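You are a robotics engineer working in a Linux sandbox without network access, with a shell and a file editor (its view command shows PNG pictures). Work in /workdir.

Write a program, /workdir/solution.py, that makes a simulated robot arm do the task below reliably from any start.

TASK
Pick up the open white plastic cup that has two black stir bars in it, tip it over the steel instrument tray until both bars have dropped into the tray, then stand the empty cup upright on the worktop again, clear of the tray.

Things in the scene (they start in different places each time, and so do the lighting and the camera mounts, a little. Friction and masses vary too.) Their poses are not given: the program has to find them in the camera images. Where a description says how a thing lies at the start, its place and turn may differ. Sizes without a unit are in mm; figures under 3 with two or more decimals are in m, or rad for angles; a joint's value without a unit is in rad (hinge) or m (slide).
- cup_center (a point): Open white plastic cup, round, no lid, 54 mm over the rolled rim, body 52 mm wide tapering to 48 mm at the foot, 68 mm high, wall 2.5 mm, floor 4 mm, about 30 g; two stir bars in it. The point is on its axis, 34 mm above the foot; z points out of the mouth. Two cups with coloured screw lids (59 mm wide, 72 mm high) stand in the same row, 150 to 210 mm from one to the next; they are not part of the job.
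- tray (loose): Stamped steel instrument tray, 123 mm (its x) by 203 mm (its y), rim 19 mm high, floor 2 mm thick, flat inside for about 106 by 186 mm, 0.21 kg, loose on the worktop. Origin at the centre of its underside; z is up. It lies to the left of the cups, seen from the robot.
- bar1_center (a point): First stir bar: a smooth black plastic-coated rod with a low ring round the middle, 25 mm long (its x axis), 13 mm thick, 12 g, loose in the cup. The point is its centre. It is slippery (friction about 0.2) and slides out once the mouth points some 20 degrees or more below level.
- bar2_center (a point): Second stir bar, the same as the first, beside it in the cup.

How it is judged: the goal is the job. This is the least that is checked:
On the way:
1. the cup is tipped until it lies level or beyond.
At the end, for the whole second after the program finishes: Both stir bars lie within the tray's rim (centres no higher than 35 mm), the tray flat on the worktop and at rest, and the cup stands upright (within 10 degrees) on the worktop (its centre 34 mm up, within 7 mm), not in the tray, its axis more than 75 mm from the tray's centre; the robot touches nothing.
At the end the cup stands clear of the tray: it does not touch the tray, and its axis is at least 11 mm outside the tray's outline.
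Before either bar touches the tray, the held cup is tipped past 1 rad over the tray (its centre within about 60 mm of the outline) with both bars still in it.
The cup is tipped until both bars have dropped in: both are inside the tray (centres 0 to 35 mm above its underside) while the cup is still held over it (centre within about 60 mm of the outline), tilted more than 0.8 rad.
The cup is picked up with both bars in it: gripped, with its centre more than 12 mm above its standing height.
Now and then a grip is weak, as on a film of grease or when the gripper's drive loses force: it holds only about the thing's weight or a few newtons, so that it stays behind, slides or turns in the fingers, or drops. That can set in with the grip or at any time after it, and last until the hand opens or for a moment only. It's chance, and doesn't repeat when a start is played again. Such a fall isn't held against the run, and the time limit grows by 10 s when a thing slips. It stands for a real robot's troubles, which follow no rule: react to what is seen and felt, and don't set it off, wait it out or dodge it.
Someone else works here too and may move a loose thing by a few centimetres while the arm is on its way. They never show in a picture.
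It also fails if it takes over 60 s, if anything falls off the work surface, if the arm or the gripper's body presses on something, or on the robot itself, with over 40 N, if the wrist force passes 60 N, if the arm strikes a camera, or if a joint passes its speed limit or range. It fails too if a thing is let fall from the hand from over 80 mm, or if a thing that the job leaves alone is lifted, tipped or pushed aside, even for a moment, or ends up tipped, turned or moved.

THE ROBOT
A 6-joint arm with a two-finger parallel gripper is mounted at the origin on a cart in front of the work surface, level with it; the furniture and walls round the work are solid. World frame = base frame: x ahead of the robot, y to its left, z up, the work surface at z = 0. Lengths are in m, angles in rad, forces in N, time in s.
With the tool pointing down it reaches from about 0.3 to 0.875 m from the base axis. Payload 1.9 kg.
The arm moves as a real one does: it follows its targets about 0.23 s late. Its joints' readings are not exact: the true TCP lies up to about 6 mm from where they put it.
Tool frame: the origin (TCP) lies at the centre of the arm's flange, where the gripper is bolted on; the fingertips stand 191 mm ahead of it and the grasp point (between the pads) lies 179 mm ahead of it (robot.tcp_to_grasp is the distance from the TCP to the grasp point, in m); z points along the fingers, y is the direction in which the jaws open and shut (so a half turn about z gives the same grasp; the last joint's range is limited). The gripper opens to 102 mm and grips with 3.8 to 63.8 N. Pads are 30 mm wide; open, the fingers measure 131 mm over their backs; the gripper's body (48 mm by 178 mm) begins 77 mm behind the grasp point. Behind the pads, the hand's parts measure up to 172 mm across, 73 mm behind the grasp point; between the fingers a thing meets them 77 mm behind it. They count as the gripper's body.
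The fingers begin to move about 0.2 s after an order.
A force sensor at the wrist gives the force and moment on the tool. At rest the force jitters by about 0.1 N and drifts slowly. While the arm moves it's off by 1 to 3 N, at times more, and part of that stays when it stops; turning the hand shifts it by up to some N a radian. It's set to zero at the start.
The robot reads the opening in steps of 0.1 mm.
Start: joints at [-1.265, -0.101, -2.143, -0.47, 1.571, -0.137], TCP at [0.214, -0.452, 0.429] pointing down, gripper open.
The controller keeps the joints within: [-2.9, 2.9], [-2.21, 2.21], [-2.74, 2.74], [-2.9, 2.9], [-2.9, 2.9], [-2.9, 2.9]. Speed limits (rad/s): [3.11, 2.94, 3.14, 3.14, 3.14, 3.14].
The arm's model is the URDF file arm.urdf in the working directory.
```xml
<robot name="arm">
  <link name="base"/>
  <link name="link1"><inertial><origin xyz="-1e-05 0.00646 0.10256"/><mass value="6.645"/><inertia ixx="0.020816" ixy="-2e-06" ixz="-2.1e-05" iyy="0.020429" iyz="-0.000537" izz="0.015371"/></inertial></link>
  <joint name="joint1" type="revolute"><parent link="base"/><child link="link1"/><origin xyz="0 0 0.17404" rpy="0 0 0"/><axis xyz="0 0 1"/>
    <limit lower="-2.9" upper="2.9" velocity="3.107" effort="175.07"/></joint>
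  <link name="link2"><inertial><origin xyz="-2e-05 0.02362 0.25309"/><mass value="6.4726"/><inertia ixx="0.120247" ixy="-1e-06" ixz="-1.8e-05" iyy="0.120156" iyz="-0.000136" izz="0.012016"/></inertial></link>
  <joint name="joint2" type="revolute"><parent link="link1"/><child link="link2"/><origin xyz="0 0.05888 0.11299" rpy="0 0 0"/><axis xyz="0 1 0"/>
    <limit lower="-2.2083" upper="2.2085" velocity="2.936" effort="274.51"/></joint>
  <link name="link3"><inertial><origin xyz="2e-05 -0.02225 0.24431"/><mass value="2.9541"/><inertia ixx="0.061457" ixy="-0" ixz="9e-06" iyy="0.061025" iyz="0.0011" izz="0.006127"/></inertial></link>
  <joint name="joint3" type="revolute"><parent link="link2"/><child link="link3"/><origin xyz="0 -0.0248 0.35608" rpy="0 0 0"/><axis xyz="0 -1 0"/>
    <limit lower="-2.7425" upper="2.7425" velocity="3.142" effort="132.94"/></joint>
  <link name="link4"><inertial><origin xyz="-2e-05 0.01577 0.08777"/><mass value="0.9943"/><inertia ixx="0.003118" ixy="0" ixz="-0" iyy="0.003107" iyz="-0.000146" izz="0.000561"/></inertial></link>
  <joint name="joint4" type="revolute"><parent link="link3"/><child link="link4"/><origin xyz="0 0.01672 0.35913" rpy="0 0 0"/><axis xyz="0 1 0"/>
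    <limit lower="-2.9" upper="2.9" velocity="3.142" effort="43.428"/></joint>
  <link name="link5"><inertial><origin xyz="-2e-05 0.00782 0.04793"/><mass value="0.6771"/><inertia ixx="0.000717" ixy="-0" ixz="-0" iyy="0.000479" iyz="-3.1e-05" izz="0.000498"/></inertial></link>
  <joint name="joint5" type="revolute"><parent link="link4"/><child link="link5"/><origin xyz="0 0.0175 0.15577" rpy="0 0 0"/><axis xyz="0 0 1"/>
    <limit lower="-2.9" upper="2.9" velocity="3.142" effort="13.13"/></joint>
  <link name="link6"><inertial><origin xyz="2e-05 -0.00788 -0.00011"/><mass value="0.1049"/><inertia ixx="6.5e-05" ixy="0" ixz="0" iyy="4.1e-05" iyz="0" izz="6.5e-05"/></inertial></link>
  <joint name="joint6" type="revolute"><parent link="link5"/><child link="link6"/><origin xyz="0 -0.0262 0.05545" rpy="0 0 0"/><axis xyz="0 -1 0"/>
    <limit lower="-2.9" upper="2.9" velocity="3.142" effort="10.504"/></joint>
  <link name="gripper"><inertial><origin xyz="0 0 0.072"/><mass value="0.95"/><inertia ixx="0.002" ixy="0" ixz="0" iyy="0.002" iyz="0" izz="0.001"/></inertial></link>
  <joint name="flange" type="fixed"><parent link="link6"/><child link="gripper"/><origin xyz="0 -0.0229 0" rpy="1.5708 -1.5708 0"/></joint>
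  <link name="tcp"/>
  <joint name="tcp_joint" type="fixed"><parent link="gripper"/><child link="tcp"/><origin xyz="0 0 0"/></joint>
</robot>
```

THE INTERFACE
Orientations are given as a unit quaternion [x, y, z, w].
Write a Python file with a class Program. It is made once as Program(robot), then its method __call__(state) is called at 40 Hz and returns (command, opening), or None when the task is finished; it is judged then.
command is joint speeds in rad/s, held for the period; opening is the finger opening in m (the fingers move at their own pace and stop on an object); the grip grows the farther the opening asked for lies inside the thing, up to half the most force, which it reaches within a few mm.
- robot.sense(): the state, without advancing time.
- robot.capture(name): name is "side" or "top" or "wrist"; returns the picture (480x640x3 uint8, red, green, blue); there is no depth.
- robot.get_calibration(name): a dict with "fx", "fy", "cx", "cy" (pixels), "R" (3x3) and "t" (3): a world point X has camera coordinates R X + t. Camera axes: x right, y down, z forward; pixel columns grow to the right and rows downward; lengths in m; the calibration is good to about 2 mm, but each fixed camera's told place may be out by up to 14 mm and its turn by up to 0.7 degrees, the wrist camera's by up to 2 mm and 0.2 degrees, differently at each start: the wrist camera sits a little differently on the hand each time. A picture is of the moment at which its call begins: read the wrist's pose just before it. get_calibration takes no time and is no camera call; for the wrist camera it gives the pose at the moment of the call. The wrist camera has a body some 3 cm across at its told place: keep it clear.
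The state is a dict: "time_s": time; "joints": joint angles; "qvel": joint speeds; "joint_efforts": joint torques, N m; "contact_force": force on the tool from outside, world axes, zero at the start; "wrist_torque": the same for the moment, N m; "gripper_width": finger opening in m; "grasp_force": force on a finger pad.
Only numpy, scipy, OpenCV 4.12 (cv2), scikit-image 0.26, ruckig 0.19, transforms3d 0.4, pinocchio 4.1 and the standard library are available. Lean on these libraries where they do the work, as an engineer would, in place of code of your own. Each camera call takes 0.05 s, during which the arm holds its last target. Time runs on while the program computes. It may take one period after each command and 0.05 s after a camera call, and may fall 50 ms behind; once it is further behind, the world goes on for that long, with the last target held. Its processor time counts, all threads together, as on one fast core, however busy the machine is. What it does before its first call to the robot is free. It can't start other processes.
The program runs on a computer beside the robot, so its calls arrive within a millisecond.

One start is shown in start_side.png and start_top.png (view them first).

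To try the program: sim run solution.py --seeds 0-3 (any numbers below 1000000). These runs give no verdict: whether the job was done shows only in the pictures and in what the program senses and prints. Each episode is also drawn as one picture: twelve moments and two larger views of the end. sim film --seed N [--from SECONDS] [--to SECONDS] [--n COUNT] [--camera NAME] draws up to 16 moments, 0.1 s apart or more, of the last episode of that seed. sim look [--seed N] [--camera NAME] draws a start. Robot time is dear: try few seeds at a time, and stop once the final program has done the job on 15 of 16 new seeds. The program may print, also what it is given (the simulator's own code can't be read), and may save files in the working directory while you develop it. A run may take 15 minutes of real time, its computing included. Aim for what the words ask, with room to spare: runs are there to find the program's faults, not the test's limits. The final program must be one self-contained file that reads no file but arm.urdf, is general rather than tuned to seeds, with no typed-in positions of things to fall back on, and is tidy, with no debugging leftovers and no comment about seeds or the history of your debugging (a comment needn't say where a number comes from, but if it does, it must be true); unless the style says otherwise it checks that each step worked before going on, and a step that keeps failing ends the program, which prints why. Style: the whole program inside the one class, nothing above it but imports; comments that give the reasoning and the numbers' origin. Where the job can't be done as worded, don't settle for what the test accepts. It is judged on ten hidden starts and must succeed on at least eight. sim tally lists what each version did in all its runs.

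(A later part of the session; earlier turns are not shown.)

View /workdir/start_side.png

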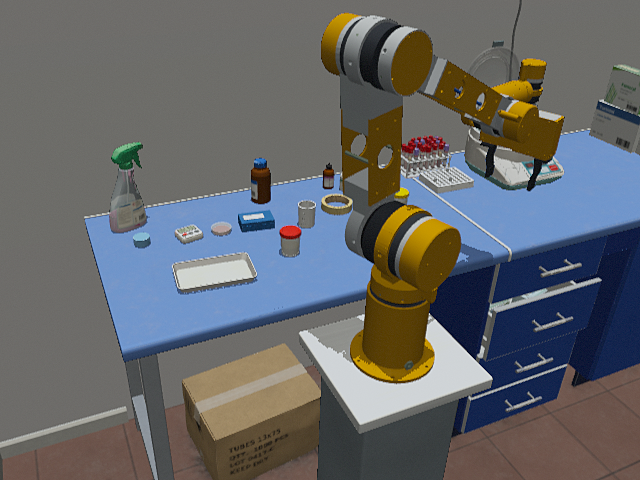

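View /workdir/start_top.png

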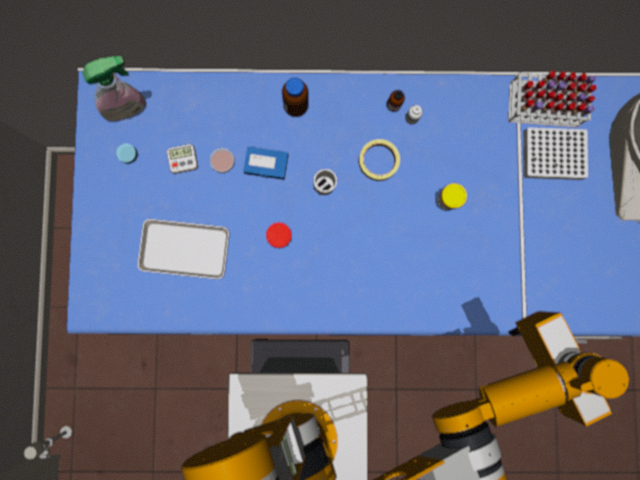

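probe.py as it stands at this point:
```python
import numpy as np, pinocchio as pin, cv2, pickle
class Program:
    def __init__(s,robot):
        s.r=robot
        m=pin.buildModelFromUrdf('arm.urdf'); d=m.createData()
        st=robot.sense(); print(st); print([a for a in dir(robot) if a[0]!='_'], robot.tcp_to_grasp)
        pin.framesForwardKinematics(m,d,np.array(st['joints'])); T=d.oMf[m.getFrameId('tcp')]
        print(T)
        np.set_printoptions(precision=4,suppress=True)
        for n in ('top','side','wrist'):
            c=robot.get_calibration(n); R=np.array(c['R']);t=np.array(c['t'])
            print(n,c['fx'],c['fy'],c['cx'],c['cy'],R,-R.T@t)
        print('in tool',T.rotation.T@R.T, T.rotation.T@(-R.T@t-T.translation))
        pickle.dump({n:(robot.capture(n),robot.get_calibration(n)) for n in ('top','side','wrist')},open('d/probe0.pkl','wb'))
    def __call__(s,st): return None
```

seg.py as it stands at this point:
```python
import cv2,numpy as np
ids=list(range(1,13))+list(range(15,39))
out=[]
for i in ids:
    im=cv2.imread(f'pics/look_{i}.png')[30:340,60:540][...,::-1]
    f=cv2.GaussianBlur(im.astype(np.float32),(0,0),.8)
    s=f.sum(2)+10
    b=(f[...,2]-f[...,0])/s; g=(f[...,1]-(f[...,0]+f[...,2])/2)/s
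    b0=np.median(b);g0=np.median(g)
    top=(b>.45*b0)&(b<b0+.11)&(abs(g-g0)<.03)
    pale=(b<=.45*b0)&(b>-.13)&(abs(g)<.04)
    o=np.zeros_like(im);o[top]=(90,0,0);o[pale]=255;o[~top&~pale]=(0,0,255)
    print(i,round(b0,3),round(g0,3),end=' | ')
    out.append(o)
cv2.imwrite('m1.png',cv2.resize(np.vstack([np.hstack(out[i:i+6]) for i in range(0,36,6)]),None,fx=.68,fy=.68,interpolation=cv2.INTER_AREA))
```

```bash
cd /workdir; cat > solution.py <<'E'
import itertools
from types import SimpleNamespace

import cv2
import numpy as np
import pinocchio as pin
import ruckig
from scipy import ndimage
from skimage.feature import peak_local_max
from skimage.graph import route_through_array


class Program:
    """Pours two stir bars from a cup into a tray and stands the cup up again.

    The cup is gripped from the side with the hand pitched 45 to 60 degrees from
    plumb, and tipped about the jaw axis. The hand then swings through plumb to the
    other side, so it is never under the mouth, and the wrist camera looks into the
    cup all the way. The top camera maps the worktop; the wrist camera measures.

    Poses are 5-vectors, since the jaw axis always stays level:
      hand pose: grasp point x, y, z, heading, pitch (fingers lean to the heading);
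      cup pose:  centre x, y, z, heading, tilt (the mouth tips to the heading);
      grip:      4-vector, cup centre from the grasp point in tool axes, and the
                 hand's pitch at which the cup is upright.
    The steps are generators that yield one joint-speed command per period.
    """

    PERIOD = 0.025
    # Sizes from the task description.
    CUP_HALF = 0.034
    RIM_RADIUS, MOUTH_RADIUS, BODY_RADIUS, FOOT_RADIUS = 0.027, 0.0235, 0.026, 0.024
    TRAY_HALF = np.array([0.0615, 0.1015])
    TRAY_RIM, TRAY_WALL, TRAY_FLOOR = 0.019, 0.0085, 0.002
    LID_HEIGHT = 0.072
    BAR_AREA = 0.025 * 0.013
    # Openings: 13 mm of play each side of the cup; and far enough inside it that the
    # grip is full and that the fingers visibly run on if the cup is gone.
    OPEN, SHUT = 0.078, 0.020
    # The cup is gripped 11 mm above its centre, which lifts the hand over the lids.
    GRIP_RISE = 0.011
    # The carried cup passes 12 mm over the tray's rim, so any fall is a short one.
    CARRY_GAP = 0.031
    # The map covers the arm's reach ahead of the base.
    CELL, MAP_CORNER, MAP_SHAPE = 0.004, np.array([0.1, -0.9]), (215, 450)
    # An outline fit scores 0 on clutter and 1 if all of it lies on strong edges.
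    GOOD_FIT = 0.33

    class Failure(Exception):
        """The job cannot go on."""

    class Retry(Exception):
        """A step did not work; the scene must be looked at afresh."""

    class Slip(Exception):
        """The cup has moved in the fingers or left them."""

    def __init__(self, robot):
        self.model = pin.buildModelFromUrdf("arm.urdf")
        self.data = self.model.createData()
        self.tcp = self.model.getFrameId("tcp")
        self.robot = robot
        self.state = robot.sense()
        self.target = np.array(self.state["joints"])
        self.opening = self.OPEN
        self.hand = None                # hand pose last commanded
        self.grip = None                # None while nothing is held
        self.cup = self.tray = None     # tray: x, y, turn
        self.top_shift = np.zeros(3)    # the top camera's error, against the wrist's
        self.table = 0.0                # worktop height as the arm's readings put it
        self.poured = False
        point, axes = self.hand_frame(self.target)
        self.camera_mount = (self.calibration("wrist").eye - point) @ axes
        self.steps = self.job()

    def __call__(self, state):
        self.state = state
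        try:
            speeds = next(self.steps)
        except StopIteration:
            return None
        except self.Failure as reason:
            self.say(f"stopped: {reason}")
            return None
        self.target = self.target + speeds * self.PERIOD
        return speeds, self.opening

    def say(self, text):
        print(f"{self.state['time_s']:5.1f} s  {text}")

    # ------------------------------------------------------------------ the job

    def job(self):
        """Does whatever the scene still needs, and looks again after each round."""
        self.survey()
        for _ in range(6):
            try:
                yield from self.pick()
                # A cup picked up from its side is first stood up and gripped anew.
                if not self.poured and self.cup[4] == 0:
                    yield from self.pour()
                yield from self.stand()
            except self.Slip as reason:
                self.say(f"slip: {reason}")
                yield from self.rescue()
            except self.Retry as reason:
                self.say(f"trying again: {reason}")
                yield from self.rescue()
            yield from self.inspect()
            if self.poured and self.cup[4] == 0 and self.tray_distance(self.cup[:2]) > 0.04:
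                bars = yield from self.count_bars()
                if bars != 2:
                    raise self.Failure(f"the cup is empty, but {bars} bar(s) show in the tray")
                self.say("done: both bars are in the tray and the cup stands clear of it")
                return
        raise self.Failure("six rounds did not finish the job")

    def pick(self):
        """Closes in on the cup in two looks, grips it and measures the grip."""
        grasp = self.plan_grasp()
        yield from self.travel(self.backed_off(grasp, 1.0))
        self.measure_cup(0.07)
        self.register_top()
        grasp = self.plan_grasp()
        yield from self.move([self.backed_off(grasp, 1.0), self.backed_off(grasp, 0.55)], 0.2)
        before = self.cup.copy()
        self.measure_cup(0.05)
        if np.linalg.norm(self.cup[:2] - before[:2]) > 0.012:
            raise self.Retry("the cup was moved")
        grasp[:3] += self.cup[:3] - before[:3]
        if (yield from self.move([self.backed_off(grasp, 0.45), grasp], 0.1, self.force_guard(7))):
            raise self.Retry("the hand met something on its way to the cup")
        self.opening = self.SHUT
        yield from self.wait_for_fingers()
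        offset = (self.cup[:3] - grasp[:3]) @ self.axes(grasp)
        self.grip = np.array([offset[0], 0.0, offset[2], grasp[4] + self.cup[4]])
        grip, score = self.fit_grip(self.view("wrist"), 0.008, 0.15)
        width = self.state["gripper_width"]
        if score < self.GOOD_FIT or not 0.045 < width < 0.057:
            self.grip = None
            self.opening = self.OPEN
            yield from self.wait_for_fingers()
            raise self.Retry(f"the fingers closed to {width * 1000:.0f} mm, not on the cup")
        self.grip = grip
        self.say("cup gripped")

    def pour(self):
        """Carries the cup to the tray and tips it until it is seen to be empty."""
        self.measure_tray(self.view("top"))
        start = self.held_pose()
        side = np.sign(self.bearing(start))
        half_way = self.plan_pour(0.85, side)
        upright = np.r_[half_way[:2], self.table + self.CUP_HALF + self.CARRY_GAP, 0, 0]
        upright[3] = self.azimuth(upright) + side * np.clip(abs(self.bearing(half_way)), 1.25, 1.7)
        path = self.plan_carry(start, upright, self.turning(upright, half_way))
        if path is None:
            raise self.Failure("no clear way to the tray")
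        yield from self.carry(path, 0.25)
        # The tray may have been moved, so it is measured at both halts before the
        # mouth drops below level.
        for tilt in (1.45, 2.02):
            if not self.measure_tray(self.view("wrist")):
                raise self.Retry("the tray is not under the cup")
            yield from self.tip(tilt, side, 0.9 if tilt < 2 else 0.45)
        # 2.02 rad is 26 degrees below level; a bar that clings gets a steeper slope.
        for tilt in (2.2, 2.4, None):
            yield from self.wait(0.3)
            view = self.view("wrist")
            self.check_grip(view)
            if self.cup_is_empty(view):
                self.poured = True
                self.say("cup emptied")
                return
            if tilt is None:
                raise self.Retry("a bar stays in the cup")
            yield from self.tip(tilt, side, 0.6)

    def tip(self, tilt, side, rate):
        start = self.held_pose()
        path = self.turning(start, self.plan_pour(tilt, side))
        yield from self.carry(path, 0.12, rate)

    def stand(self, anywhere=False):
        """Stands the held cup on the nearest free spot, lets go and backs away."""
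        yield from self.carry(self.plan_stand(anywhere), 0.2)
        self.check_grip(self.view("wrist"))
        # The last 6 mm, and 6 mm more for the arm's error, are felt for. The arm runs
        # on for 0.23 s after a halt, which is 2 mm at this speed.
        low = self.hand - [0, 0, 0.012, 0, 0]
        touched = yield from self.move([low], 0.009, self.force_guard(2.5))
        if not touched:
            self.say("no touch felt at the worktop's height")
        yield from self.release()

    def release(self):
        self.cup = self.held_pose()
        self.grip = None
        self.opening = self.OPEN
        yield from self.wait_for_fingers()
        yield from self.move([self.hand + [0, 0, 0.07, 0, 0]], 0.2, settle=False)

    def rescue(self):
        """Frees the hand after a slip. Opening it is what cures a weak grip, so a cup
        that is still held is put down at once, by the pose it has slid to."""
        for _ in range(4):
            if self.grip is None:
                break
            yield from self.settle()
            if self.state["gripper_width"] < self.SHUT + 0.004:
                self.say("the cup has dropped")
                self.grip = None
                break
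            grip, score = self.fit_grip(self.view("wrist"), 0.04, 1.5)
            if score > self.GOOD_FIT:
                self.grip = grip
            try:
                yield from self.stand(anywhere=True)
            except self.Slip as reason:
                self.say(f"slip: {reason}")
        if self.grip is not None:
            # It keeps sliding: lower it as it hangs until it rests on something.
            drop = self.hand[2] - self.table - 0.024
            yield from self.move([self.hand - [0, 0, drop, 0, 0]], 0.025, self.force_guard(3))
            yield from self.release()

    def inspect(self):
        """Looks down on the place where the cup was left and finds how it lies."""
        for turn in (0.0, 0.9, -0.9):
            yield from self.travel(self.overlook(self.cup[:2], turn))
            view = self.view("wrist")
            self.measure_tray(view) or self.measure_tray(self.view("top"))
            if self.find_cup(view):
                return
        raise self.Failure("the cup cannot be found")

    def count_bars(self):
        """The number of bars in the tray, by their area: two may lie touching."""
        for attempt in range(3):
            if attempt:
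                yield from self.travel(self.overlook(self.tray[:2], 0.6 * (attempt - 1)))
            view = self.view("wrist")
            self.measure_tray(view)
            bars = round(self.dark_area_in_tray(view) / self.BAR_AREA)
            if bars == 2:
                break
        return bars

    # --------------------------------------------------------------- kinematics

    @staticmethod
    def axes(pose):
        """Tool axes (as columns) for one hand pose or an array of them."""
        ch, sh = np.cos(pose[..., 3]), np.sin(pose[..., 3])
        cp, sp = np.cos(pose[..., 4]), np.sin(pose[..., 4])
        rows = [[cp * ch, sh, sp * ch], [cp * sh, -ch, sp * sh], [sp, 0 * sp, -cp]]
        return np.stack([np.stack(row, -1) for row in rows], -2)

    @staticmethod
    def cup_axis(pose):
        heading, tilt = pose[..., 3], pose[..., 4]
        return np.stack([np.sin(tilt) * np.cos(heading), np.sin(tilt) * np.sin(heading),
                         np.cos(tilt)], -1)

    @staticmethod
    def azimuth(pose):
        return np.arctan2(pose[..., 1], pose[..., 0])

    def bearing(self, pose):
        """Heading measured from the radial direction: about minus the last joint."""
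        return pose[..., 3] - self.azimuth(pose)

    def hand_for(self, cup, grip):
        hand = np.array(cup, float)
        hand[..., 4] = grip[3] - hand[..., 4]
        hand[..., :3] -= self.axes(hand) @ grip[:3]
        return hand

    def held_pose(self):
        centre = self.hand[:3] + self.axes(self.hand) @ self.grip[:3]
        return np.r_[centre, self.hand[3], self.grip[3] - self.hand[4]]

    def hand_frame(self, joints):
        pin.framesForwardKinematics(self.model, self.data, np.asarray(joints))
        frame = self.data.oMf[self.tcp]
        axes = frame.rotation.copy()
        return frame.translation + axes[:, 2] * self.robot.tcp_to_grasp, axes

    def solve(self, hand, joints=None):
        """Damped Newton IK on the start's branch (elbow up); None if out of range."""
        if joints is None:
            joints = np.array([self.azimuth(hand), 0.4, -1.9, -0.73, 1.57, -self.bearing(hand)])
        axes = self.axes(hand)
        goal = pin.SE3(axes, hand[:3] - axes[:, 2] * self.robot.tcp_to_grasp)
        for _ in range(25):
            pin.framesForwardKinematics(self.model, self.data, joints)
            error = pin.log6(self.data.oMf[self.tcp].actInv(goal)).vector
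            if np.abs(error).max() < 2e-5:
                # Keeps off the stops, the straight elbow and the wrist's singularity.
                low = [-2.8, -2.1, -2.66, -2.2, 0.2, -2.86]
                high = [2.8, 2.1, -0.45, 1.7, 2.84, 2.86]
                return joints if np.all((joints > low) & (joints < high)) else None
            jac = pin.computeFrameJacobian(self.model, self.data, joints, self.tcp)
            step = np.linalg.solve(jac.T @ jac + 1e-5 * np.eye(6), jac.T @ error)
            joints = joints + step / max(1.0, np.abs(step).max() / 0.5)
        return None

    def solve_path(self, hands, joints=None):
        path = []
        for hand in hands:
            joints = self.solve(hand, joints)
            if joints is None:
                return None
            path.append(joints)
        return np.array(path)

    def joint_origins(self, joints):
        pin.forwardKinematics(self.model, self.data, np.asarray(joints))
        return np.array([self.data.oMi[i].translation for i in range(1, 7)])

    # ------------------------------------------------------------------- motion

    @staticmethod
    def rounded(poses):
        """Resamples a polyline of poses every 6 mm (or 0.04 rad) and rounds its corners."""
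        poses = np.array(poses, float)
        legs = np.linalg.norm(np.diff(poses, axis=0) * [1, 1, 1, 0.15, 0.15], axis=1)
        along = np.r_[0, np.cumsum(legs + 1e-9)]
        samples = np.linspace(0, along[-1], max(int(along[-1] / 0.006), 8))
        path = np.stack([np.interp(samples, along, column) for column in poses.T], 1)
        # Odd reflection leaves the two ends where they are.
        path = np.pad(path, ((6, 6), (0, 0)), "reflect", reflect_type="odd")
        return ndimage.gaussian_filter1d(path, 1.5, axis=0)[6:-6]

    def follow(self, joints, hands, speed, rate, watch=None):
        """Runs along a path within a hand speed and a joint rate, with smooth ramps.
        Returns True if watch() cut the run short."""
        legs = np.maximum(np.abs(np.diff(joints, axis=0)).max(1) / rate,
                          np.linalg.norm(np.diff(hands[:, :3], axis=0), axis=1) / speed)
        along = np.r_[0, np.cumsum(legs + 1e-6)]
        request, profile = ruckig.InputParameter(1), ruckig.Trajectory(1)
        request.target_position = [along[-1]]
        request.max_velocity, request.max_acceleration, request.max_jerk = [1.0], [3.0], [20.0]
        ruckig.Ruckig(1).calculate(request, profile)
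        table = np.hstack([joints, hands]).T
        for time in np.arange(self.PERIOD, profile.duration + self.PERIOD, self.PERIOD):
            if watch is not None and watch():
                return True
            place = profile.at_time(min(time, profile.duration))[0][0]
            row = np.array([np.interp(place, along, column) for column in table])
            self.hand = row[6:]
            yield np.clip((row[:6] - self.target) / self.PERIOD, -2.4, 2.4)
        return False

    def move(self, hands, speed, watch=None, rate=1.2, settle=True):
        """Moves the hand through poses. Returns True if watch() stopped it."""
        hands = self.rounded([self.hand, *hands])
        joints = self.solve_path(hands, self.target)
        if joints is None:
            raise self.Failure("a move leaves the arm's range")
        stopped = yield from self.follow(joints, hands, speed, rate, watch)
        if stopped:
            # The target runs ahead of the arm: take it back to where the arm was.
            nearest = np.argmin(np.linalg.norm(joints - self.state["joints"], axis=1))
            back = np.array([self.hand, hands[nearest]])
            yield from self.follow(np.array([self.target, joints[nearest]]), back, 0.2, 1.0)
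        if settle:
            yield from self.settle(None if stopped else watch)
        return stopped

    def travel(self, hand):
        """Moves the empty hand in joint space, having first risen above the cups."""
        if self.hand is not None and self.hand[2] < 0.11:
            yield from self.move([np.r_[self.hand[:2], 0.12, self.hand[3:]]], 0.2, settle=False)
        self.opening = self.OPEN
        goal = self.solve(hand)
        if goal is None:
            raise self.Failure("a viewpoint is out of reach")
        joints = np.linspace(self.target, goal, 20)
        hands = np.array([np.r_[self.hand_frame(q)[0], hand[3:]] for q in joints])
        yield from self.follow(joints, hands, 0.5, 1.7)
        yield from self.settle()

    def carry(self, cups, speed, rate=1.2):
        """Moves the held cup through poses, feeling and watching it on the way."""
        ticks = itertools.count(1)

        def watch():
            # A picture halts the target for two periods, so only every eighth has one.
            self.check_grip(self.view("wrist") if next(ticks) % 8 == 0 else None)

        yield from self.move(self.hand_for(cups, self.grip), speed, watch, rate)

    def wait(self, seconds):
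        for _ in range(round(seconds / self.PERIOD)):
            yield np.zeros(6)

    def settle(self, watch=None):
        """Waits until the lagging arm has caught up with its target."""
        for _ in range(32):
            if np.abs(self.state["joints"] - self.target).max() < 0.004:
                return
            if watch is not None and watch():
                return
            yield np.zeros(6)

    def wait_for_fingers(self):
        yield from self.wait(0.3)
        for _ in range(15):
            width = self.state["gripper_width"]
            yield from self.wait(0.1)
            if abs(self.state["gripper_width"] - width) < 0.0003:
                return

    def force_guard(self, limit):
        """A watch for contact. It works on the change, as the sensor's zero wanders."""
        start = np.array(self.state["contact_force"])
        return lambda: np.linalg.norm(self.state["contact_force"] - start) > limit

    def check_grip(self, view):
        """Raises Slip if the fingers, or the picture if one is given, show one."""
        self.cup = self.held_pose()
        if self.state["gripper_width"] < 0.044:
            raise self.Slip("the fingers have closed further")
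        if view is not None:
            grip, score = self.fit_grip(view, 0.0, 0.0)
            shift, turn = np.linalg.norm(grip[:3] - self.grip[:3]), abs(grip[3] - self.grip[3])
            if score < self.GOOD_FIT or shift > 0.005 or turn > 0.14:
                raise self.Slip(f"the cup is {shift * 1000:.0f} mm and {turn:.2f} rad "
                                f"out of place (fit {score:.2f})")

    # ------------------------------------------------------------------- vision

    def calibration(self, name):
        told = self.robot.get_calibration(name)
        rotation = np.array(told["R"])
        eye = -rotation.T @ told["t"] + (self.top_shift if name == "top" else 0.0)
        return SimpleNamespace(rotation=rotation, eye=eye,
                               focal=np.array([told["fx"], told["fy"]]),
                               centre=np.array([told["cx"], told["cy"]]))

    def view(self, name):
        view = self.calibration(name)
        view.joints = self.robot.sense()["joints"]
        view.image = self.robot.capture(name)
        return view

    @staticmethod
    def project(view, points):
        local = (points - view.eye) @ view.rotation.T
        return local[..., :2] / np.maximum(local[..., 2:], 0.01) * view.focal + view.centre

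    @staticmethod
    def sample(image, pixels):
        pixels = pixels.astype(np.float32)
        return cv2.remap(image, pixels[..., 0], pixels[..., 1], cv2.INTER_LINEAR)

    def cup_outline(self, eye, centres, axes):
        """Points, tangents and visibility of the cup's edges, for many poses at once."""
        sight = eye - centres
        along = np.sum(sight * axes, 1, keepdims=True)
        across = sight - along * axes
        aside = np.linalg.norm(across, axis=1, keepdims=True) + 1e-9
        basis = np.stack([across / aside, np.cross(axes, across / aside), axes], 1)
        angle = np.linspace(-np.pi, np.pi, 20, endpoint=False) + np.pi / 20
        ring = np.stack([np.cos(angle), np.sin(angle), 0 * angle], 1)
        round_ring = np.stack([-np.sin(angle), np.cos(angle), 0 * angle], 1)
        near, mouth_on = angle ** 2 < 2.0, along > self.CUP_HALF
        side_on = aside > 1.3 * self.BODY_RADIUS
        # The rolled rim is widest about 1 mm below its top.
        parts = [(ring * self.RIM_RADIUS + [0, 0, self.CUP_HALF - 0.001], near | mouth_on),
                 (ring * self.MOUTH_RADIUS + [0, 0, self.CUP_HALF], mouth_on),
                 (ring * self.FOOT_RADIUS - [0, 0, self.CUP_HALF],
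                  near & side_on | (along < -self.CUP_HALF))]
        points = [circle @ basis for circle, _ in parts]
        tangents = [round_ring @ basis] * 3
        seen = [np.broadcast_to(shown, (len(axes), 20)) for _, shown in parts]
        # The flanks lie where the line of sight grazes the body.
        height = np.linspace(-0.028, 0.024, 6)[:, None]
        radius = np.interp(height, [-self.CUP_HALF, self.CUP_HALF],
                           [self.FOOT_RADIUS, self.BODY_RADIUS])
        graze = np.minimum(self.BODY_RADIUS / aside, 1.0)
        for side in (-1, 1):
            outward = graze * basis[:, 0] + side * np.sqrt(1 - graze ** 2) * basis[:, 1]
            points.append(outward[:, None] * radius + axes[:, None] * height)
            tangents.append(np.repeat(axes[:, None], 6, 1))
            seen.append(np.repeat(side_on, 6, 1))
        return centres[:, None] + np.hstack(points), np.hstack(tangents), np.hstack(seen)

    def tray_outline(self, trays):
        """The same for the straight parts of the tray's rim."""
        (wide, long), run = self.TRAY_HALF, np.linspace(-0.75, 0.75, 10)
        edge = np.concatenate([wide + 1j * long * run, wide * run + 1j * long])
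        turn = np.exp(1j * trays[:, 2:])
        points = np.r_[edge, -edge] * turn + trays[:, :1] + 1j * trays[:, 1:2]
        tangents = np.tile(np.repeat([1j, 1], 10), 2) * turn
        flat = np.zeros(points.shape)
        return (np.stack([points.real, points.imag, flat + self.table + self.TRAY_RIM], -1),
                np.stack([tangents.real, tangents.imag, flat], -1), flat == 0)

    def fit(self, view, outline, guesses, steps):
        """Finds the pose whose outline lies best on the picture's edges.

        The guesses are ranked on blurred edges, and the best few climb by pattern
        search with shrinking steps and blur. Returns the pose and its score.
        """
        guesses, steps = np.atleast_2d(guesses), np.array(steps)
        spread = outline(guesses[::len(guesses) // 101 + 1])[0].reshape(-1, 3)
        pixels = self.project(view, spread)
        low = np.clip(pixels.min(0) - 30, 0, [600, 440]).astype(int)
        high = np.clip(pixels.max(0) + 30, low + 40, [640, 480]).astype(int)
        crop = view.image[low[1]:high[1], low[0]:high[0]].astype(np.float32)
        crop = cv2.GaussianBlur(crop, (0, 0), 0.7)
        dx, dy = (cv2.Sobel(crop, -1, *order, scale=0.125) for order in ((1, 0), (0, 1)))
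        xx, yy, xy = (cv2.transform(p, np.ones((1, 3))) for p in (dx * dx, dy * dy, dx * dy))
        # Edge direction as a doubled angle, so that light-on-dark equals dark-on-light.
        # Strength levels off, so that faint edges in shadow count almost as much.
        strength = np.sqrt(xx + yy) + 1e-6
        edges = np.dstack([yy - xx, -2 * xy]) / (strength * (strength + 7.0))[..., None]
        scale = view.focal[0] / np.linalg.norm(spread.mean(0) - view.eye)

        def score(poses, field):
            points, tangents, seen = outline(poses)
            at = self.project(view, points)
            way = self.project(view, points + 0.001 * tangents) - at
            u, v = way[..., 0], way[..., 1]
            found = self.sample(field, at - low)
            match = found[..., 0] * (u * u - v * v) + found[..., 1] * 2 * u * v
            return np.sum(seen * match / (u * u + v * v + 1e-9), 1) / seen.sum(1)

        moves = np.array(list(itertools.product(*[(0, -s, s) if s else (0,) for s in steps])))
        poses = guesses
        for share, keep in ((0.5, 12), (0.25, 4), (0.12, 2), (0.06, 1)):
            field = cv2.GaussianBlur(edges, (0, 0), max(0.5, 0.8 * share * steps.max(
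                initial=0, where=steps < 0.02) * scale))
            batches = np.array_split(poses, len(poses) // 4000 + 1)
            scores = np.concatenate([score(batch, field) for batch in batches])
            poses = poses[np.argsort(-scores)[:keep]]
            for _ in range(3):
                tries = poses[:, None] + share * moves
                scores = score(tries.reshape(-1, len(steps)), field).reshape(len(poses), -1)
                poses = tries[np.arange(len(poses)), scores.argmax(1)]
        return poses[0], scores.max()

    @staticmethod
    def grid(centre, spans, steps):
        offsets = [step * np.arange(-round(span / step), round(span / step) + 1) if step else [0]
                   for span, step in zip(spans, steps)]
        return centre + np.stack(np.meshgrid(*offsets), -1).reshape(-1, len(offsets))

    def fit_cup(self, view, guess, span, turn=0.0, depth=False):
        """Fits a cup pose within a span of the guess; turn is the span of its heading."""
        steps = [0.006, 0.006, 0.006 * depth, 0.26 * (guess[4] != 0), 0]
        guesses = self.grid(guess, [span, span, 0, turn, 0], steps)
        return self.fit(view, lambda cups: self.cup_outline(
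            view.eye, cups[:, :3], self.cup_axis(cups)), guesses, steps)

    def fit_grip(self, view, span, turn):
        """Fits the held cup. Between flat pads it can only slide and pivot in their plane."""
        point, axes = self.hand_frame(view.joints)

        def outline(grips):
            lean = grips[:, 3:]
            return self.cup_outline(view.eye, point + grips[:, :3] @ axes.T,
                                    np.sin(lean) * axes[:, 0] - np.cos(lean) * axes[:, 2])

        steps = [0.005, 0.002 * (span > 0), 0.005, 0.15]
        return self.fit(view, outline, self.grid(self.grip, [span, 0, span, turn], steps), steps)

    def measure_cup(self, span):
        """Measures the cup from the wrist. Its known size gives the worktop's height too."""
        view = self.view("wrist")
        cup, score = self.fit_cup(view, self.cup, span, 0.5)
        cup, score = self.fit_cup(view, cup, 0.0, depth=True)
        if score < self.GOOD_FIT:
            raise self.Retry("the cup is not where it was")
        self.cup = cup
        self.table += np.clip(cup[2] - self.resting_height(cup), -0.008, 0.008)

    def find_cup(self, view):
        """Searches for the cup standing where it was left, then for one that fell."""
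        upright = np.r_[self.cup[:2], 0, 0, 0]
        upright[2] = self.resting_height(upright)
        cup, score = self.fit_cup(view, upright, 0.03)
        if score < 0.55:
            lying = np.r_[self.cup[:2], self.table + self.BODY_RADIUS, 0, np.pi / 2]
            cup, score = max(self.fit_cup(view, upright, 0.15),
                             self.fit_cup(view, lying, 0.12, np.pi), key=lambda found: found[1])
        if score > self.GOOD_FIT:
            self.cup = cup
        return score > self.GOOD_FIT

    def measure_tray(self, view):
        """Updates the tray's pose if the view shows enough of its rim."""
        steps = [0.008, 0.008, 0.1]
        guesses = self.grid(self.tray, [0.064, 0.064, 0.3], steps)
        tray, score = self.fit(view, self.tray_outline, guesses, steps)
        if score > self.GOOD_FIT:
            self.tray = tray
        return score > self.GOOD_FIT

    def mouth_pixels(self, view, centre, axis):
        """Brightness of what shows through the cup's mouth."""
        mouth = self.cup_outline(view.eye, centre[None], axis[None])[0][0, 20:40]
        mask = np.zeros(view.image.shape[:2], np.uint8)
        cv2.fillConvexPoly(mask, self.project(view, mouth).round().astype(np.int32), 1)
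        return view.image[mask > 0].mean(1)

    def cup_is_empty(self, view):
        """A bar fills about a tenth of the mouth and is far darker than shaded plastic."""
        cup = self.held_pose()
        inside = self.mouth_pixels(view, cup[:3], self.cup_axis(cup))
        return np.mean(inside < 0.5 * np.percentile(inside, 40)) < 0.015

    def dark_area_in_tray(self, view):
        """Area of black in the tray, on a 1 mm grid at the height of a bar's centre."""
        x, y = np.mgrid[-56:57, -96:97] * 0.001
        flat = (x + 1j * y) * np.exp(1j * self.tray[2]) + self.tray[0] + 1j * self.tray[1]
        points = np.dstack([flat.real, flat.imag, 0 * x + self.table + 0.0085])
        pixels = self.project(view, points)
        grey = self.sample(view.image, pixels).mean(2)
        # The black fingers reach up to the row in which their tips show.
        point, axes = self.hand_frame(view.joints)
        tips = self.project(view, point + axes @ [0.018, 0, 0.014])[1]
        shown = np.all((pixels > 1) & (pixels < [638, tips]), 2)
        dark = shown & (grey < 0.27 * np.percentile(grey, 90))
        return ndimage.binary_opening(dark, np.ones((5, 5))).sum() * 1e-6

    # ---------------------------------------------------------------------- map

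    def cells(self, height):
        """World points of the map's cells. The map moves with the top camera's error."""
        xy = np.moveaxis(np.indices(self.MAP_SHAPE), 0, -1) * self.CELL
        xy = xy + self.MAP_CORNER + self.top_shift[:2]
        return np.dstack([xy, np.full(self.MAP_SHAPE, height)])

    def cell_index(self, xy):
        return (xy - self.MAP_CORNER - self.top_shift[:2]) / self.CELL

    def lookup(self, layer, xy):
        return ndimage.map_coordinates(layer, np.moveaxis(self.cell_index(xy), -1, 0),
                                       order=1, mode="nearest")

    def survey(self):
        """Finds the tray, the cup and everything else in one picture from the top."""
        view = self.view("top")
        # At half a cup's height, a silhouette covers the footprint despite parallax.
        cells = self.cells(self.CUP_HALF)
        smooth = cv2.GaussianBlur(view.image.astype(np.float32), (0, 0), 0.8)
        red, green, blue = np.moveaxis(self.sample(smooth, self.project(view, cells)), 2, 0)
        # Colour ratios hold up in shadow; the worktop is the commonest colour in reach.
        total = red + green + blue + 10
        blueness, greenness = (blue - red) / total, (green - (red + blue) / 2) / total
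        in_reach = (cells[..., 0] > 0.28) & (np.linalg.norm(cells[..., :2], axis=2) < 0.78)
        usual_blue, usual_green = np.median(blueness[in_reach]), np.median(greenness[in_reach])
        bare = ((blueness > 0.45 * usual_blue) & (blueness < usual_blue + 0.08)
                & (np.abs(greenness - usual_green) < 0.028))
        pale = (blueness <= 0.45 * usual_blue) & (blueness > -0.13) & (np.abs(greenness) < 0.04)
        hull = cv2.convexHull(cv2.findNonZero(
            ndimage.binary_opening(bare, np.ones((5, 5))).astype(np.uint8)))
        worktop = cv2.fillConvexPoly(np.zeros(self.MAP_SHAPE, np.uint8), hull, 1) > 0
        pale = ndimage.binary_fill_holes(pale & worktop)
        self.pick_out_tray(view, cells, pale & in_reach)
        off_tray = self.tray_distance(cells[..., :2]) > 0.008
        self.pick_out_cup(view, cells, pale & in_reach & off_tray)
        # The cup's silhouette reaches from where its foot shows to where its rim does.
        off_cup = np.ones(self.MAP_SHAPE, bool)
        for height in (0.0, self.CUP_HALF, 2 * self.CUP_HALF):
            ray = np.r_[self.cup[:2], height] - view.eye
            shown_at = view.eye + ray * (self.CUP_HALF - view.eye[2]) / ray[2]
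            off_cup &= np.linalg.norm(cells - shown_at, axis=2) > self.RIM_RADIUS + 0.005
        # The opening drops lines under 20 mm wide: seams, edge trim and colour fringes.
        things = ndimage.binary_fill_holes(~bare & worktop & off_tray & off_cup) & off_cup
        things = ndimage.binary_opening(things, np.ones((5, 5)))
        # One picture gives no heights. The lidded cups are the tallest things in the
        # open; the bottles and racks along the wall are taken as too tall to pass over.
        labels = ndimage.label(things)[0]
        back = np.nonzero(worktop.any(1))[0].max()
        tall = things & np.isin(labels, labels[back - round(0.11 / self.CELL):])
        tall[back:] = True
        self.to_thing, self.to_tall, self.to_edge = (
            ndimage.distance_transform_edt(free) * self.CELL for free in (~things, ~tall, worktop))

    def blob_centres(self, cells, mask, smallest, largest):
        """Centres of the patches whose inscribed radius lies in a range."""
        radius = ndimage.distance_transform_edt(mask) * self.CELL
        peaks = peak_local_max(radius, min_distance=8, threshold_abs=smallest)
        return [cells[i, j, :2] for i, j in peaks if radius[i, j] < largest]

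    def pick_out_tray(self, view, cells, pale):
        steps = [0.008, 0.008, 0.1]
        fits = [self.fit(view, self.tray_outline,
                         self.grid(np.r_[xy, 0], [0.048, 0.048, np.pi / 2], steps), steps)
                for xy in self.blob_centres(cells, pale, 0.045, 0.08)[:3]]
        self.tray, score = max(fits, key=lambda found: found[1], default=(None, 0))
        if score < self.GOOD_FIT:
            raise self.Failure("no tray in the top picture")

    def pick_out_cup(self, view, cells, pale):
        """Of the pale patches of the cup's size, takes the round one with black in it."""
        best = 0.0
        for xy in self.blob_centres(cells, pale, 0.018, 0.038):
            cup, score = self.fit_cup(view, np.r_[xy, self.CUP_HALF, 0, 0], 0.012)
            darkest, lightest = np.percentile(
                self.mouth_pixels(view, cup[:3], self.cup_axis(cup)), [4, 90])
            merit = score * (1 - darkest / lightest)
            if merit > best:
                best, self.cup = merit, cup
        if best < 0.2:
            raise self.Failure("no open cup with bars in the top picture")

    def register_top(self):
        """Shifts the top camera and its map so that it agrees with the wrist on the cup."""
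        if self.cup[4] == 0 and not self.top_shift.any():
            seen, score = self.fit_cup(self.view("top"), self.cup, 0.036)
            if score > self.GOOD_FIT:
                self.top_shift[:2] = self.cup[:2] - seen[:2]
                self.tray[:2] += self.top_shift[:2]

    def tray_distance(self, xy):
        """Signed distance to the tray's outline, negative inside."""
        local = (xy - self.tray[:2]) @ [1, 1j] * np.exp(-1j * self.tray[2])
        beyond = np.abs(np.stack([local.real, local.imag], -1)) - self.TRAY_HALF
        return np.linalg.norm(np.maximum(beyond, 0), axis=-1) + np.minimum(beyond.max(-1), 0)

    def resting_height(self, cup):
        floor = self.table + self.TRAY_FLOOR * (self.tray_distance(cup[:2]) < 0)
        return floor + (self.CUP_HALF if cup[4] == 0 else self.BODY_RADIUS)

    # ----------------------------------------------------------------- planning

    def room(self, points, radii=0.0, floor=True):
        """Distance from spheres to the mapped things, the tray's wall and the worktop."""
        xy, z = points[..., :2], points[..., 2] - self.table
        wall = np.abs(self.tray_distance(xy) + self.TRAY_WALL / 2) - self.TRAY_WALL / 2
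        gaps = [z if floor else np.full(z.shape, np.inf), self.lookup(self.to_tall, xy)]
        for aside, height in ((self.lookup(self.to_thing, xy), self.LID_HEIGHT),
                              (wall, self.TRAY_RIM)):
            above = z - height
            gaps.append(np.where(aside > 0, np.hypot(aside, np.maximum(above, 0)), above))
        return np.min(gaps, 0) - radii

    def hand_room(self, hands, opening):
        """Least room round the fingers, the gripper's body and the camera, per pose."""
        # Fingers are 14.5 mm thick at the pads and flare by 20 mm towards the body.
        spheres = [(x, side * (opening / 2 + depth * np.interp(-z, [0.02, 0.073], [0.0145, 0.035])),
                    z, 0) for x in (-0.015, 0.015) for side in (-1, 1) for depth in (0, 1)
                   for z in np.linspace(0.012, -0.073, 6)]
        spheres += [(x, y, z, 0) for x in (-0.024, 0.024) for y in np.linspace(-0.089, 0.089, 7)
                    for z in (-0.077, -0.11, -0.15)]
        spheres = np.array(spheres + [(*self.camera_mount, 0.025)])
        points = hands[:, None, :3] + spheres[:, :3] @ self.axes(hands).transpose(0, 2, 1)
        return self.room(points, spheres[:, 3]).min(1)

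    def arm_is_clear(self, hands):
        """Whether the arm can follow the poses with its wrist clear of things and base."""
        path = self.solve_path(hands)
        if path is None:
            return False
        wrists = np.array([self.joint_origins(joints)[3:] for joints in path])
        return (self.room(wrists, 0.055).min() > 0.005
                and np.linalg.norm(wrists[..., :2], axis=2).min() > 0.19)

    def backed_off(self, grasp, share):
        """A pose on the approach. A standing cup is neared from behind as well as from
        above, because the gripper's body would hide it from the camera."""
        back = 0.055 * (grasp[4] > 0) * np.array([np.cos(grasp[3]), np.sin(grasp[3])])
        return grasp + share * np.r_[-back, 0.095, 0, 0]

    def overlook(self, xy, turn):
        """A plumb pose whose camera sees xy above the fingers, from about 0.37 m."""
        heading = np.arctan2(xy[1], xy[0]) + np.clip(self.bearing(self.hand), -1.4, 1.4) + turn
        xy = xy - 0.07 * np.array([np.cos(heading), np.sin(heading)])
        reach = np.linalg.norm(xy)
        return np.r_[xy * np.clip(reach, 0.36, 0.72) / reach, 0.21, heading, 0]

    def plan_grasp(self):
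        """The reachable grasp with the most room; past 20 mm, the handiest one."""
        cup, options = self.cup, []
        if cup[4] == 0:
            # Side-on to the arm the wrist stays high. From the right is preferred, as
            # the hand then swings out past the tray and not over the other cups.
            for bearing, side, pitch in itertools.product(
                    np.arange(0.9, 2.5, 0.1), (1, -1), (1.0, 0.9, 0.8)):
                hand = np.r_[cup[:2], cup[2] + self.GRIP_RISE,
                             self.azimuth(cup) + side * bearing, pitch]
                cost = 0.002 * abs(bearing - 1.45) + 0.015 * (1 - pitch) + 0.006 * (side < 0)
                if self.hand is not None:
                    cost += 0.002 * abs(hand[3] - self.hand[3])
                options.append((hand, cost))
        else:
            # A lying cup turns into the closing jaws, so a little skew is allowed.
            for skew, lap, rise, pitch in itertools.product(
                    np.arange(-0.3, 0.31, 0.1), (-1, 0, 1), (0, 0.004, 0.008), (-0.6, -0.45)):
                centre = cup[:3] + 0.005 * self.cup_axis(cup) + [0, 0, rise]
                hand = np.r_[centre, cup[3] + skew + 2 * np.pi * lap, pitch]
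                if abs(self.bearing(hand)) < 3.2:
                    options.append((hand, 0.02 * abs(skew) + 1.2 * rise))
        hands, costs = map(np.array, zip(*options))
        room = np.min([self.hand_room(np.array([self.backed_off(h, share) for h in hands]),
                                      self.OPEN) for share in (0, 0.25, 0.5)], 0)
        for i in np.argsort(costs - np.minimum(room, 0.02)):
            if room[i] > 0.0 and self.arm_is_clear([hands[i], self.backed_off(hands[i], 1.0)]):
                return hands[i]
        raise self.Failure("there is no room to grip the cup")

    def hanging_height(self, tilt):
        """Height of the cup's centre that keeps its lowest point over the tray's rim."""
        return (self.table + self.CARRY_GAP + self.CUP_HALF * np.abs(np.cos(tilt))
                + self.RIM_RADIUS * np.abs(np.sin(tilt)))

    def plan_pour(self, tilt, side):
        """The cup's pose over the tray at a tilt, on the way to the best pouring pose.

        That one is low, has room for the hand, and points along the tray's length with
        the lip short of the middle, which leaves the bars the longest run.
        """
        last = max(tilt, 2.02)
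        heading, lift = self.grid(0, [0.9, 0.02], [0.1, 0.005]).T + np.array([[1.0], [0.02]])
        heading = self.azimuth(self.tray) + side * heading
        skew = heading - self.tray[2]
        run = 1 / np.maximum(np.abs(np.cos(skew)) / self.TRAY_HALF[0],
                             np.abs(np.sin(skew)) / self.TRAY_HALF[1])
        back = 0.3 * run + self.CUP_HALF * np.sin(last) + self.RIM_RADIUS * np.cos(last)
        cups = np.c_[self.tray[0] - back * np.cos(heading), self.tray[1] - back * np.sin(heading),
                     self.hanging_height(last) + lift, heading, last + 0 * lift]
        hands = self.hand_for(cups, self.grip)
        room = self.hand_room(hands, 2 * self.BODY_RADIUS)
        cost = 0.3 * lift + 0.008 * np.cos(skew) ** 2 + 0.003 * np.abs(heading - self.hand[3])
        for i in np.argsort(cost - np.minimum(room, 0.015)):
            if room[i] > 0.004 and self.arm_is_clear([hands[i]]):
                height = self.hanging_height(tilt) + lift[i] * (tilt / last) ** 2
                return np.r_[cups[i, :2], height, heading[i], tilt]
        raise self.Failure("there is no room to tip the cup over the tray")

    def turning(self, start, end):
        """Cup poses from one tilt to another, with the height that each tilt needs."""
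        path = np.linspace(start, end, 9)
        spare = path[[0, -1], 2] - self.hanging_height(path[[0, -1], 4])
        path[:, 2] = self.hanging_height(path[:, 4]) + np.linspace(*spare, 9)
        return path[1:]

    def route(self, start, end):
        """A way over the worktop that keeps away from things, edges and the base."""
        cells = self.cells(0)[::3, ::3, :2]
        free = np.minimum(self.to_thing, self.to_edge)[::3, ::3]
        free = np.minimum(free, np.linalg.norm(cells, axis=2) - 0.25)
        cost = 1 + (np.maximum(0.095 - free, 0) / 0.012) ** 2
        ends = [tuple(np.round(self.cell_index(p[:2]) / 3).astype(int)) for p in (start, end)]
        way = cells[tuple(np.transpose(route_through_array(cost, *ends)[0]))]
        way = ndimage.gaussian_filter1d(way, 1.5, axis=0, mode="nearest")
        return np.vstack([start[:2], way[1:-1], end[:2]])

    def plan_carry(self, start, end, then):
        """Cup poses that lead upright to `end` and go on with `then`; None if blocked.

        The cup goes round other things if it can, and over them only if it must.
        """
        way = self.route(start, end)
        bearings = np.linspace(self.bearing(start), self.bearing(end), len(way))
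        for lift in (0.0, 0.02, self.LID_HEIGHT - 0.01):
            level = self.hanging_height(0) + lift
            lead = [np.r_[start[:2], max(level, start[2]), start[3:]]]
            if abs(start[4]) > 0.15:
                # A tipped cup is righted first. Its heading comes round early, because
                # the wrist would dip if the hand pitched up pointing away from the base.
                bearings[:] = bearings[-1]
                heading = self.azimuth(start) + bearings[0]
                tilt = min(start[4], 0.8)
                lead[0][2] = max(start[2], self.hanging_height(start[4]) + lift)
                middle = np.r_[start[:2], self.hanging_height(tilt) + lift, heading, tilt]
                lead += [*self.turning(lead[0], middle),
                         *self.turning(middle, np.r_[start[:2], level, heading, 0])]
            across = np.c_[way, 0 * bearings + level, self.azimuth(way) + bearings, 0 * bearings]
            path = np.vstack([*lead, across[1:], end, *then])
            cups = self.rounded([start, *path])[::2]
            hands = self.hand_for(cups, self.grip)
            foot = cups[:, :3] - [0, 0, self.CUP_HALF]
            beside = self.lookup(self.to_thing, foot[:, :2]) - self.RIM_RADIUS
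            room = np.minimum(self.hand_room(hands, 2 * self.BODY_RADIUS),
                              np.maximum(beside, foot[:, 2] - self.table - self.LID_HEIGHT))
            # The path cannot be asked for more room than the cup starts with.
            if room.min() > min(0.01, room[0] - 0.002) and self.arm_is_clear(hands):
                return path
        return None

    def plan_stand(self, anywhere):
        """Cup poses that end 6 mm over the nearest free spot.

        The final spot is 70 mm from the tray, enough even if that is moved a little.
        With `anywhere`, any flat spot will do, also the floor of the unused tray.
        """
        start = self.held_pose()
        spots = np.vstack([start[:2], self.cells(0)[::3, ::3, :2].reshape(-1, 2)])
        to_tray, reach = self.tray_distance(spots), np.linalg.norm(spots, axis=1)
        usable = to_tray > 0.07
        if anywhere:
            usable = (to_tray > 0.035) | (to_tray < -0.04) & (not self.poured)
        usable &= self.lookup(self.to_thing, spots) > (0.04 if anywhere else 0.075)
        usable &= self.lookup(self.to_edge, spots) > (0.04 if anywhere else 0.09)
        spots = spots[usable & (reach > 0.33) & (reach < 0.72)]
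        spots = spots[np.argsort(np.linalg.norm(spots - start[:2], axis=1))]
        bearing = self.bearing(start)
        bearings = [bearing] * int(abs(start[4]) < 0.5) + [np.sign(bearing) * b for b in (1.4, 1.8)]
        for spot, bearing in itertools.product(spots[:240:4], bearings):
            end = np.r_[spot, 0, self.azimuth(spot) + bearing, 0]
            end[2] = self.resting_height(end) + 0.006
            down = self.hand_for(end - [0, 0, 0.006, 0, 0], self.grip)[None]
            if self.hand_room(down, self.OPEN)[0] < (0.003 if anywhere else 0.012):
                continue
            if np.linalg.norm(spot - start[:2]) < 0.015 and abs(start[4]) < 0.5:
                path = end[None] if self.arm_is_clear(down) else None
            else:
                path = self.plan_carry(start, end, [])
            if path is not None:
                return path
        raise self.Failure("there is no free spot for the cup")
E
cat > off.py <<'E'
import pickle,numpy as np,cv2,time
from solution import Program
np.set_printoptions(precision=4,suppress=True,linewidth=200)
class Fake:
    tcp_to_grasp=.1794
    def __init__(s):
        s.d=pickle.load(open('d/probe0.pkl','rb')); s.st={'time_s':0,'joints':np.array([-1.265,-.1013,-2.1426,-.4698,1.5708,-.137])}
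    def sense(s): return s.st
    def get_calibration(s,n): return s.d[n][1]
    def capture(s,n): return s.d[n][0]
def draw(p,im,view,o,col=(0,255,0),sc=1):
    for a,s in zip(p.project(view,o[0][0]),o[2][0]):
        if s: cv2.circle(im,tuple(((a+.5)*sc-.5).round().astype(int)),1,col,-1)
if __name__=='__main__':
  import glob
  out=[]
  ids=[i for i in range(1,len(glob.glob('pics/look_*'))+1) if i not in(13,14)]
  for i in ids:
    r=Fake(); im=cv2.imread(f'pics/look_{i}.png'); r.d['top']=(im[...,::-1].copy(),r.d['top'][1])
    p=Program(r); t=time.process_time(); msg=''
    try:
        p.survey(); t1=time.process_time()-t
        g=p.plan_grasp(); p.hand=g; p.grip=np.r_[(p.cup[:3]-g[:3])@p.axes(g),g[4]]
        room=p.hand_room(g[None],p.OPEN)[0];t2=time.process_time()-t
        start=p.held_pose(); side=np.sign(p.bearing(start)); hw=p.plan_pour(.85,side)
        up=np.r_[hw[:2],.065,0,0]; up[3]=p.azimuth(up)+side*np.clip(abs(p.bearing(hw)),1.25,1.7)
        path=p.plan_carry(start,up,p.turning(up,hw)); p.hand=p.hand_for(hw,p.grip)
        e=p.plan_pour(2.02,side); p.hand=p.hand_for(e,p.grip); st=p.plan_stand(False)
        print(i,'cup',p.cup[:2],'b %.2f p %.1f room %.3f'%(p.bearing(g),g[4],room),'zmax %.3f'%path[:-8,2].max(),'pour z %.3f b %.2f skew %.2f'%(e[2],p.bearing(e),np.cos(e[3]-p.tray[2])),'st zmax %.3f'%st[:,2].max(),'t %.2f %.2f %.2f'%(t1,t2,time.process_time()-t))
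        v=p.view('top')
        for pa,c in((path,(0,255,0)),(st,(255,0,255))): cv2.polylines(im,[p.project(v,pa[:,:3]).astype(np.int32)],0,c)
        for h in (g,p.hand): cv2.line(im,*[tuple(x) for x in p.project(v,np.array([h[:3],h[:3]-.18*p.axes(h)[:,2]])).astype(int)],(0,128,255),2)
    except Exception as ex: print(i,'FAIL',repr(ex)); v=p.view('top')
    if p.cup is not None:
        draw(p,im,v,p.tray_outline(p.tray[None]));draw(p,im,v,p.cup_outline(v.eye,p.cup[None,:3],np.array([[0,0,1.]])))
        px=p.project(v,p.cells(.034)).round().astype(int)
        for m,c in ((p.to_thing==p.CELL,(0,0,0)),(p.to_tall==p.CELL,(0,0,255))):
            a=px[m]; a=a[(a>=0).all(1)&(a<[640,480]).all(1)]; im[a[:,1],a[:,0]]=c
    out.append(im[50:340,60:560])
  while len(out)%20: out.append(out[0]*0)
  for k in range(len(out)//20): cv2.imwrite(f'm{k+1}.png',np.vstack([np.hstack(out[k*20+i:k*20+i+4]) for i in range(0,20,4)]))
E
OMP_NUM_THREADS=1 python off.py
```

```text
1 cup [ 0.5111 -0.069 ] b 1.40 p 1.0 room 0.026 zmax 0.065 pour z 0.070 b 0.77 skew -0.20 st zmax 0.074 t 0.33 0.34 0.37
2 cup [ 0.4669 -0.0578] b 1.30 p 1.0 room 0.022 zmax 0.065 pour z 0.070 b 1.49 skew 0.17 st zmax 0.074 t 0.21 0.23 0.26
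3 cup [ 0.5599 -0.2424] b 1.40 p 1.0 room 0.021 zmax 0.065 pour z 0.070 b 0.76 skew 0.15 st zmax 0.074 t 0.29 0.31 0.36
4 cup [ 0.4951 -0.4234] b 1.40 p 1.0 room 0.026 zmax 0.065 pour z 0.070 b 1.29 skew 0.16 st zmax 0.074 t 0.39 0.41 0.47
5 cup [ 0.6184 -0.0116] b 1.50 p 0.9 room 0.023 zmax 0.065 pour z 0.070 b 0.97 skew 0.11 st zmax 0.074 t 0.35 0.37 0.42
6 cup [ 0.5693 -0.052 ] b 2.10 p 0.9 room 0.020 zmax 0.065 pour z 0.070 b 0.98 skew -0.19 st zmax 0.074 t 0.30 0.31 0.35
7 cup [ 0.5602 -0.198 ] b 1.30 p 1.0 room 0.021 zmax 0.065 pour z 0.070 b 1.19 skew 0.15 st zmax 0.074 t 0.37 0.39 0.45
8 cup [ 0.6144 -0.2714] b 1.40 p 1.0 room 0.026 zmax 0.065 pour z 0.070 b 0.54 skew -0.14 st zmax 0.074 t 0.26 0.28 0.32
9 cup [ 0.4559 -0.1184] b 1.40 p 1.0 room 0.026 zmax 0.065 pour z 0.070 b 0.87 skew 0.20 st zmax 0.074 t 0.24 0.26 0.30
10 cup [0.5562 0.1065] b 0.90 p 1.0 room 0.020 zmax 0.065 pour z 0.070 b 1.29 skew 0.20 st zmax 0.074 t 0.32 0.33 0.37
11 cup [ 0.5498 -0.1591] b 1.40 p 1.0 room 0.021 zmax 0.065 pour z 0.070 b 0.98 skew 0.18 st zmax 0.074 t 0.33 0.35 0.38
12 FAIL TypeError("'NoneType' object is not subscriptable")
15 cup [ 0.5906 -0.0084] b 1.30 p 0.8 room 0.018 zmax 0.065 pour z 0.070 b 0.86 skew 0.08 st zmax 0.074 t 0.31 0.33 0.38
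16 cup [ 0.6119 -0.0731] b -1.60 p 1.0 room 0.021 zmax 0.065 pour z 0.070 b -1.97 skew 0.34 st zmax 0.074 t 0.39 0.41 0.46
17 cup [ 0.4276 -0.27  ] b 1.40 p 1.0 room 0.026 zmax 0.065 pour z 0.070 b 1.59 skew 0.16 st zmax 0.074 t 0.27 0.29 0.34
18 cup [ 0.4581 -0.0785] b 1.40 p 1.0 room 0.026 zmax 0.065 pour z 0.070 b 0.66 skew -0.18 st zmax 0.074 t 0.31 0.33 0.37
19 cup [0.5151 0.0404] b 1.40 p 1.0 room 0.026 zmax 0.065 pour z 0.070 b 0.98 skew 0.20 st zmax 0.074 t 0.27 0.29 0.33
20 cup [ 0.429  -0.3539] b 1.40 p 1.0 room 0.026 zmax 0.065 pour z 0.070 b 0.97 skew 0.18 st zmax 0.074 t 0.26 0.28 0.33
21 cup [ 0.5694 -0.2966] b 1.40 p 1.0 room 0.026 zmax 0.065 pour z 0.070 b 0.44 skew 0.17 st zmax 0.074 t 0.16 0.17 0.21
22 cup [ 0.6071 -0.0048] b 1.40 p 0.9 room 0.021 zmax 0.065 pour z 0.070 b 0.55 skew -0.18 st zmax 0.074 t 0.28 0.29 0.32
23 FAIL TypeError("'NoneType' object is not subscriptable")
24 cup [ 0.5606 -0.3329] b 1.40 p 1.0 room 0.026 zmax 0.065 pour z 0.070 b 0.44 skew 0.13 st zmax 0.074 t 0.39 0.41 0.46
25 cup [ 0.4654 -0.0839] b 1.40 p 1.0 room 0.026 zmax 0.065 pour z 0.070 b 0.87 skew 0.13 st zmax 0.074 t 0.36 0.39 0.44
26 cup [ 0.4214 -0.2726] b 1.40 p 1.0 room 0.026 zmax 0.065 pour z 0.070 b 0.66 skew 0.24 st zmax 0.074 t 0.32 0.34 0.39
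27 FAIL TypeError("'NoneType' object is not subscriptable")
28 FAIL TypeError("'NoneType' object is not subscriptable")
29 cup [ 0.5824 -0.3721] b 1.40 p 1.0 room 0.026 zmax 0.065 pour z 0.070 b 1.30 skew 0.19 st zmax 0.074 t 0.27 0.29 0.32
30 cup [ 0.5556 -0.0004] b 1.20 p 1.0 room 0.020 zmax 0.065 pour z 0.070 b 0.55 skew 0.21 st zmax 0.074 t 0.22 0.24 0.27
31 FAIL TypeError("'NoneType' object is not subscriptable")
32 FAIL TypeError("'NoneType' object is not subscriptable")
33 cup [ 0.6591 -0.0498] b 1.80 p 0.8 room 0.015 zmax 0.065 pour z 0.070 b 1.30 skew -0.06 st zmax 0.074 t 0.42 0.44 0.48
34 cup [ 0.5865 -0.2737] b 1.40 p 1.0 room 0.026 zmax 0.065 pour z 0.070 b 1.18 skew 0.19 st zmax 0.074 t 0.35 0.38 0.44
35 cup [ 0.441  -0.2249] b 1.40 p 1.0 room 0.026 zmax 0.065 pour z 0.070 b 0.44 skew 0.09 st zmax 0.074 t 0.40 0.43 0.48
36 cup [ 0.4029 -0.2664] b 1.40 p 1.0 room 0.026 zmax 0.065 pour z 0.070 b 0.87 skew 0.19 st zmax 0.074 t 0.40 0.42 0.46
37 FAIL TypeError("'NoneType' object is not subscriptable")
38 cup [ 0.5893 -0.061 ] b -1.70 p 1.0 room 0.021 zmax 0.065 pour z 0.070 b -1.80 skew -0.19 st zmax 0.074 t 0.38 0.41 0.46
```

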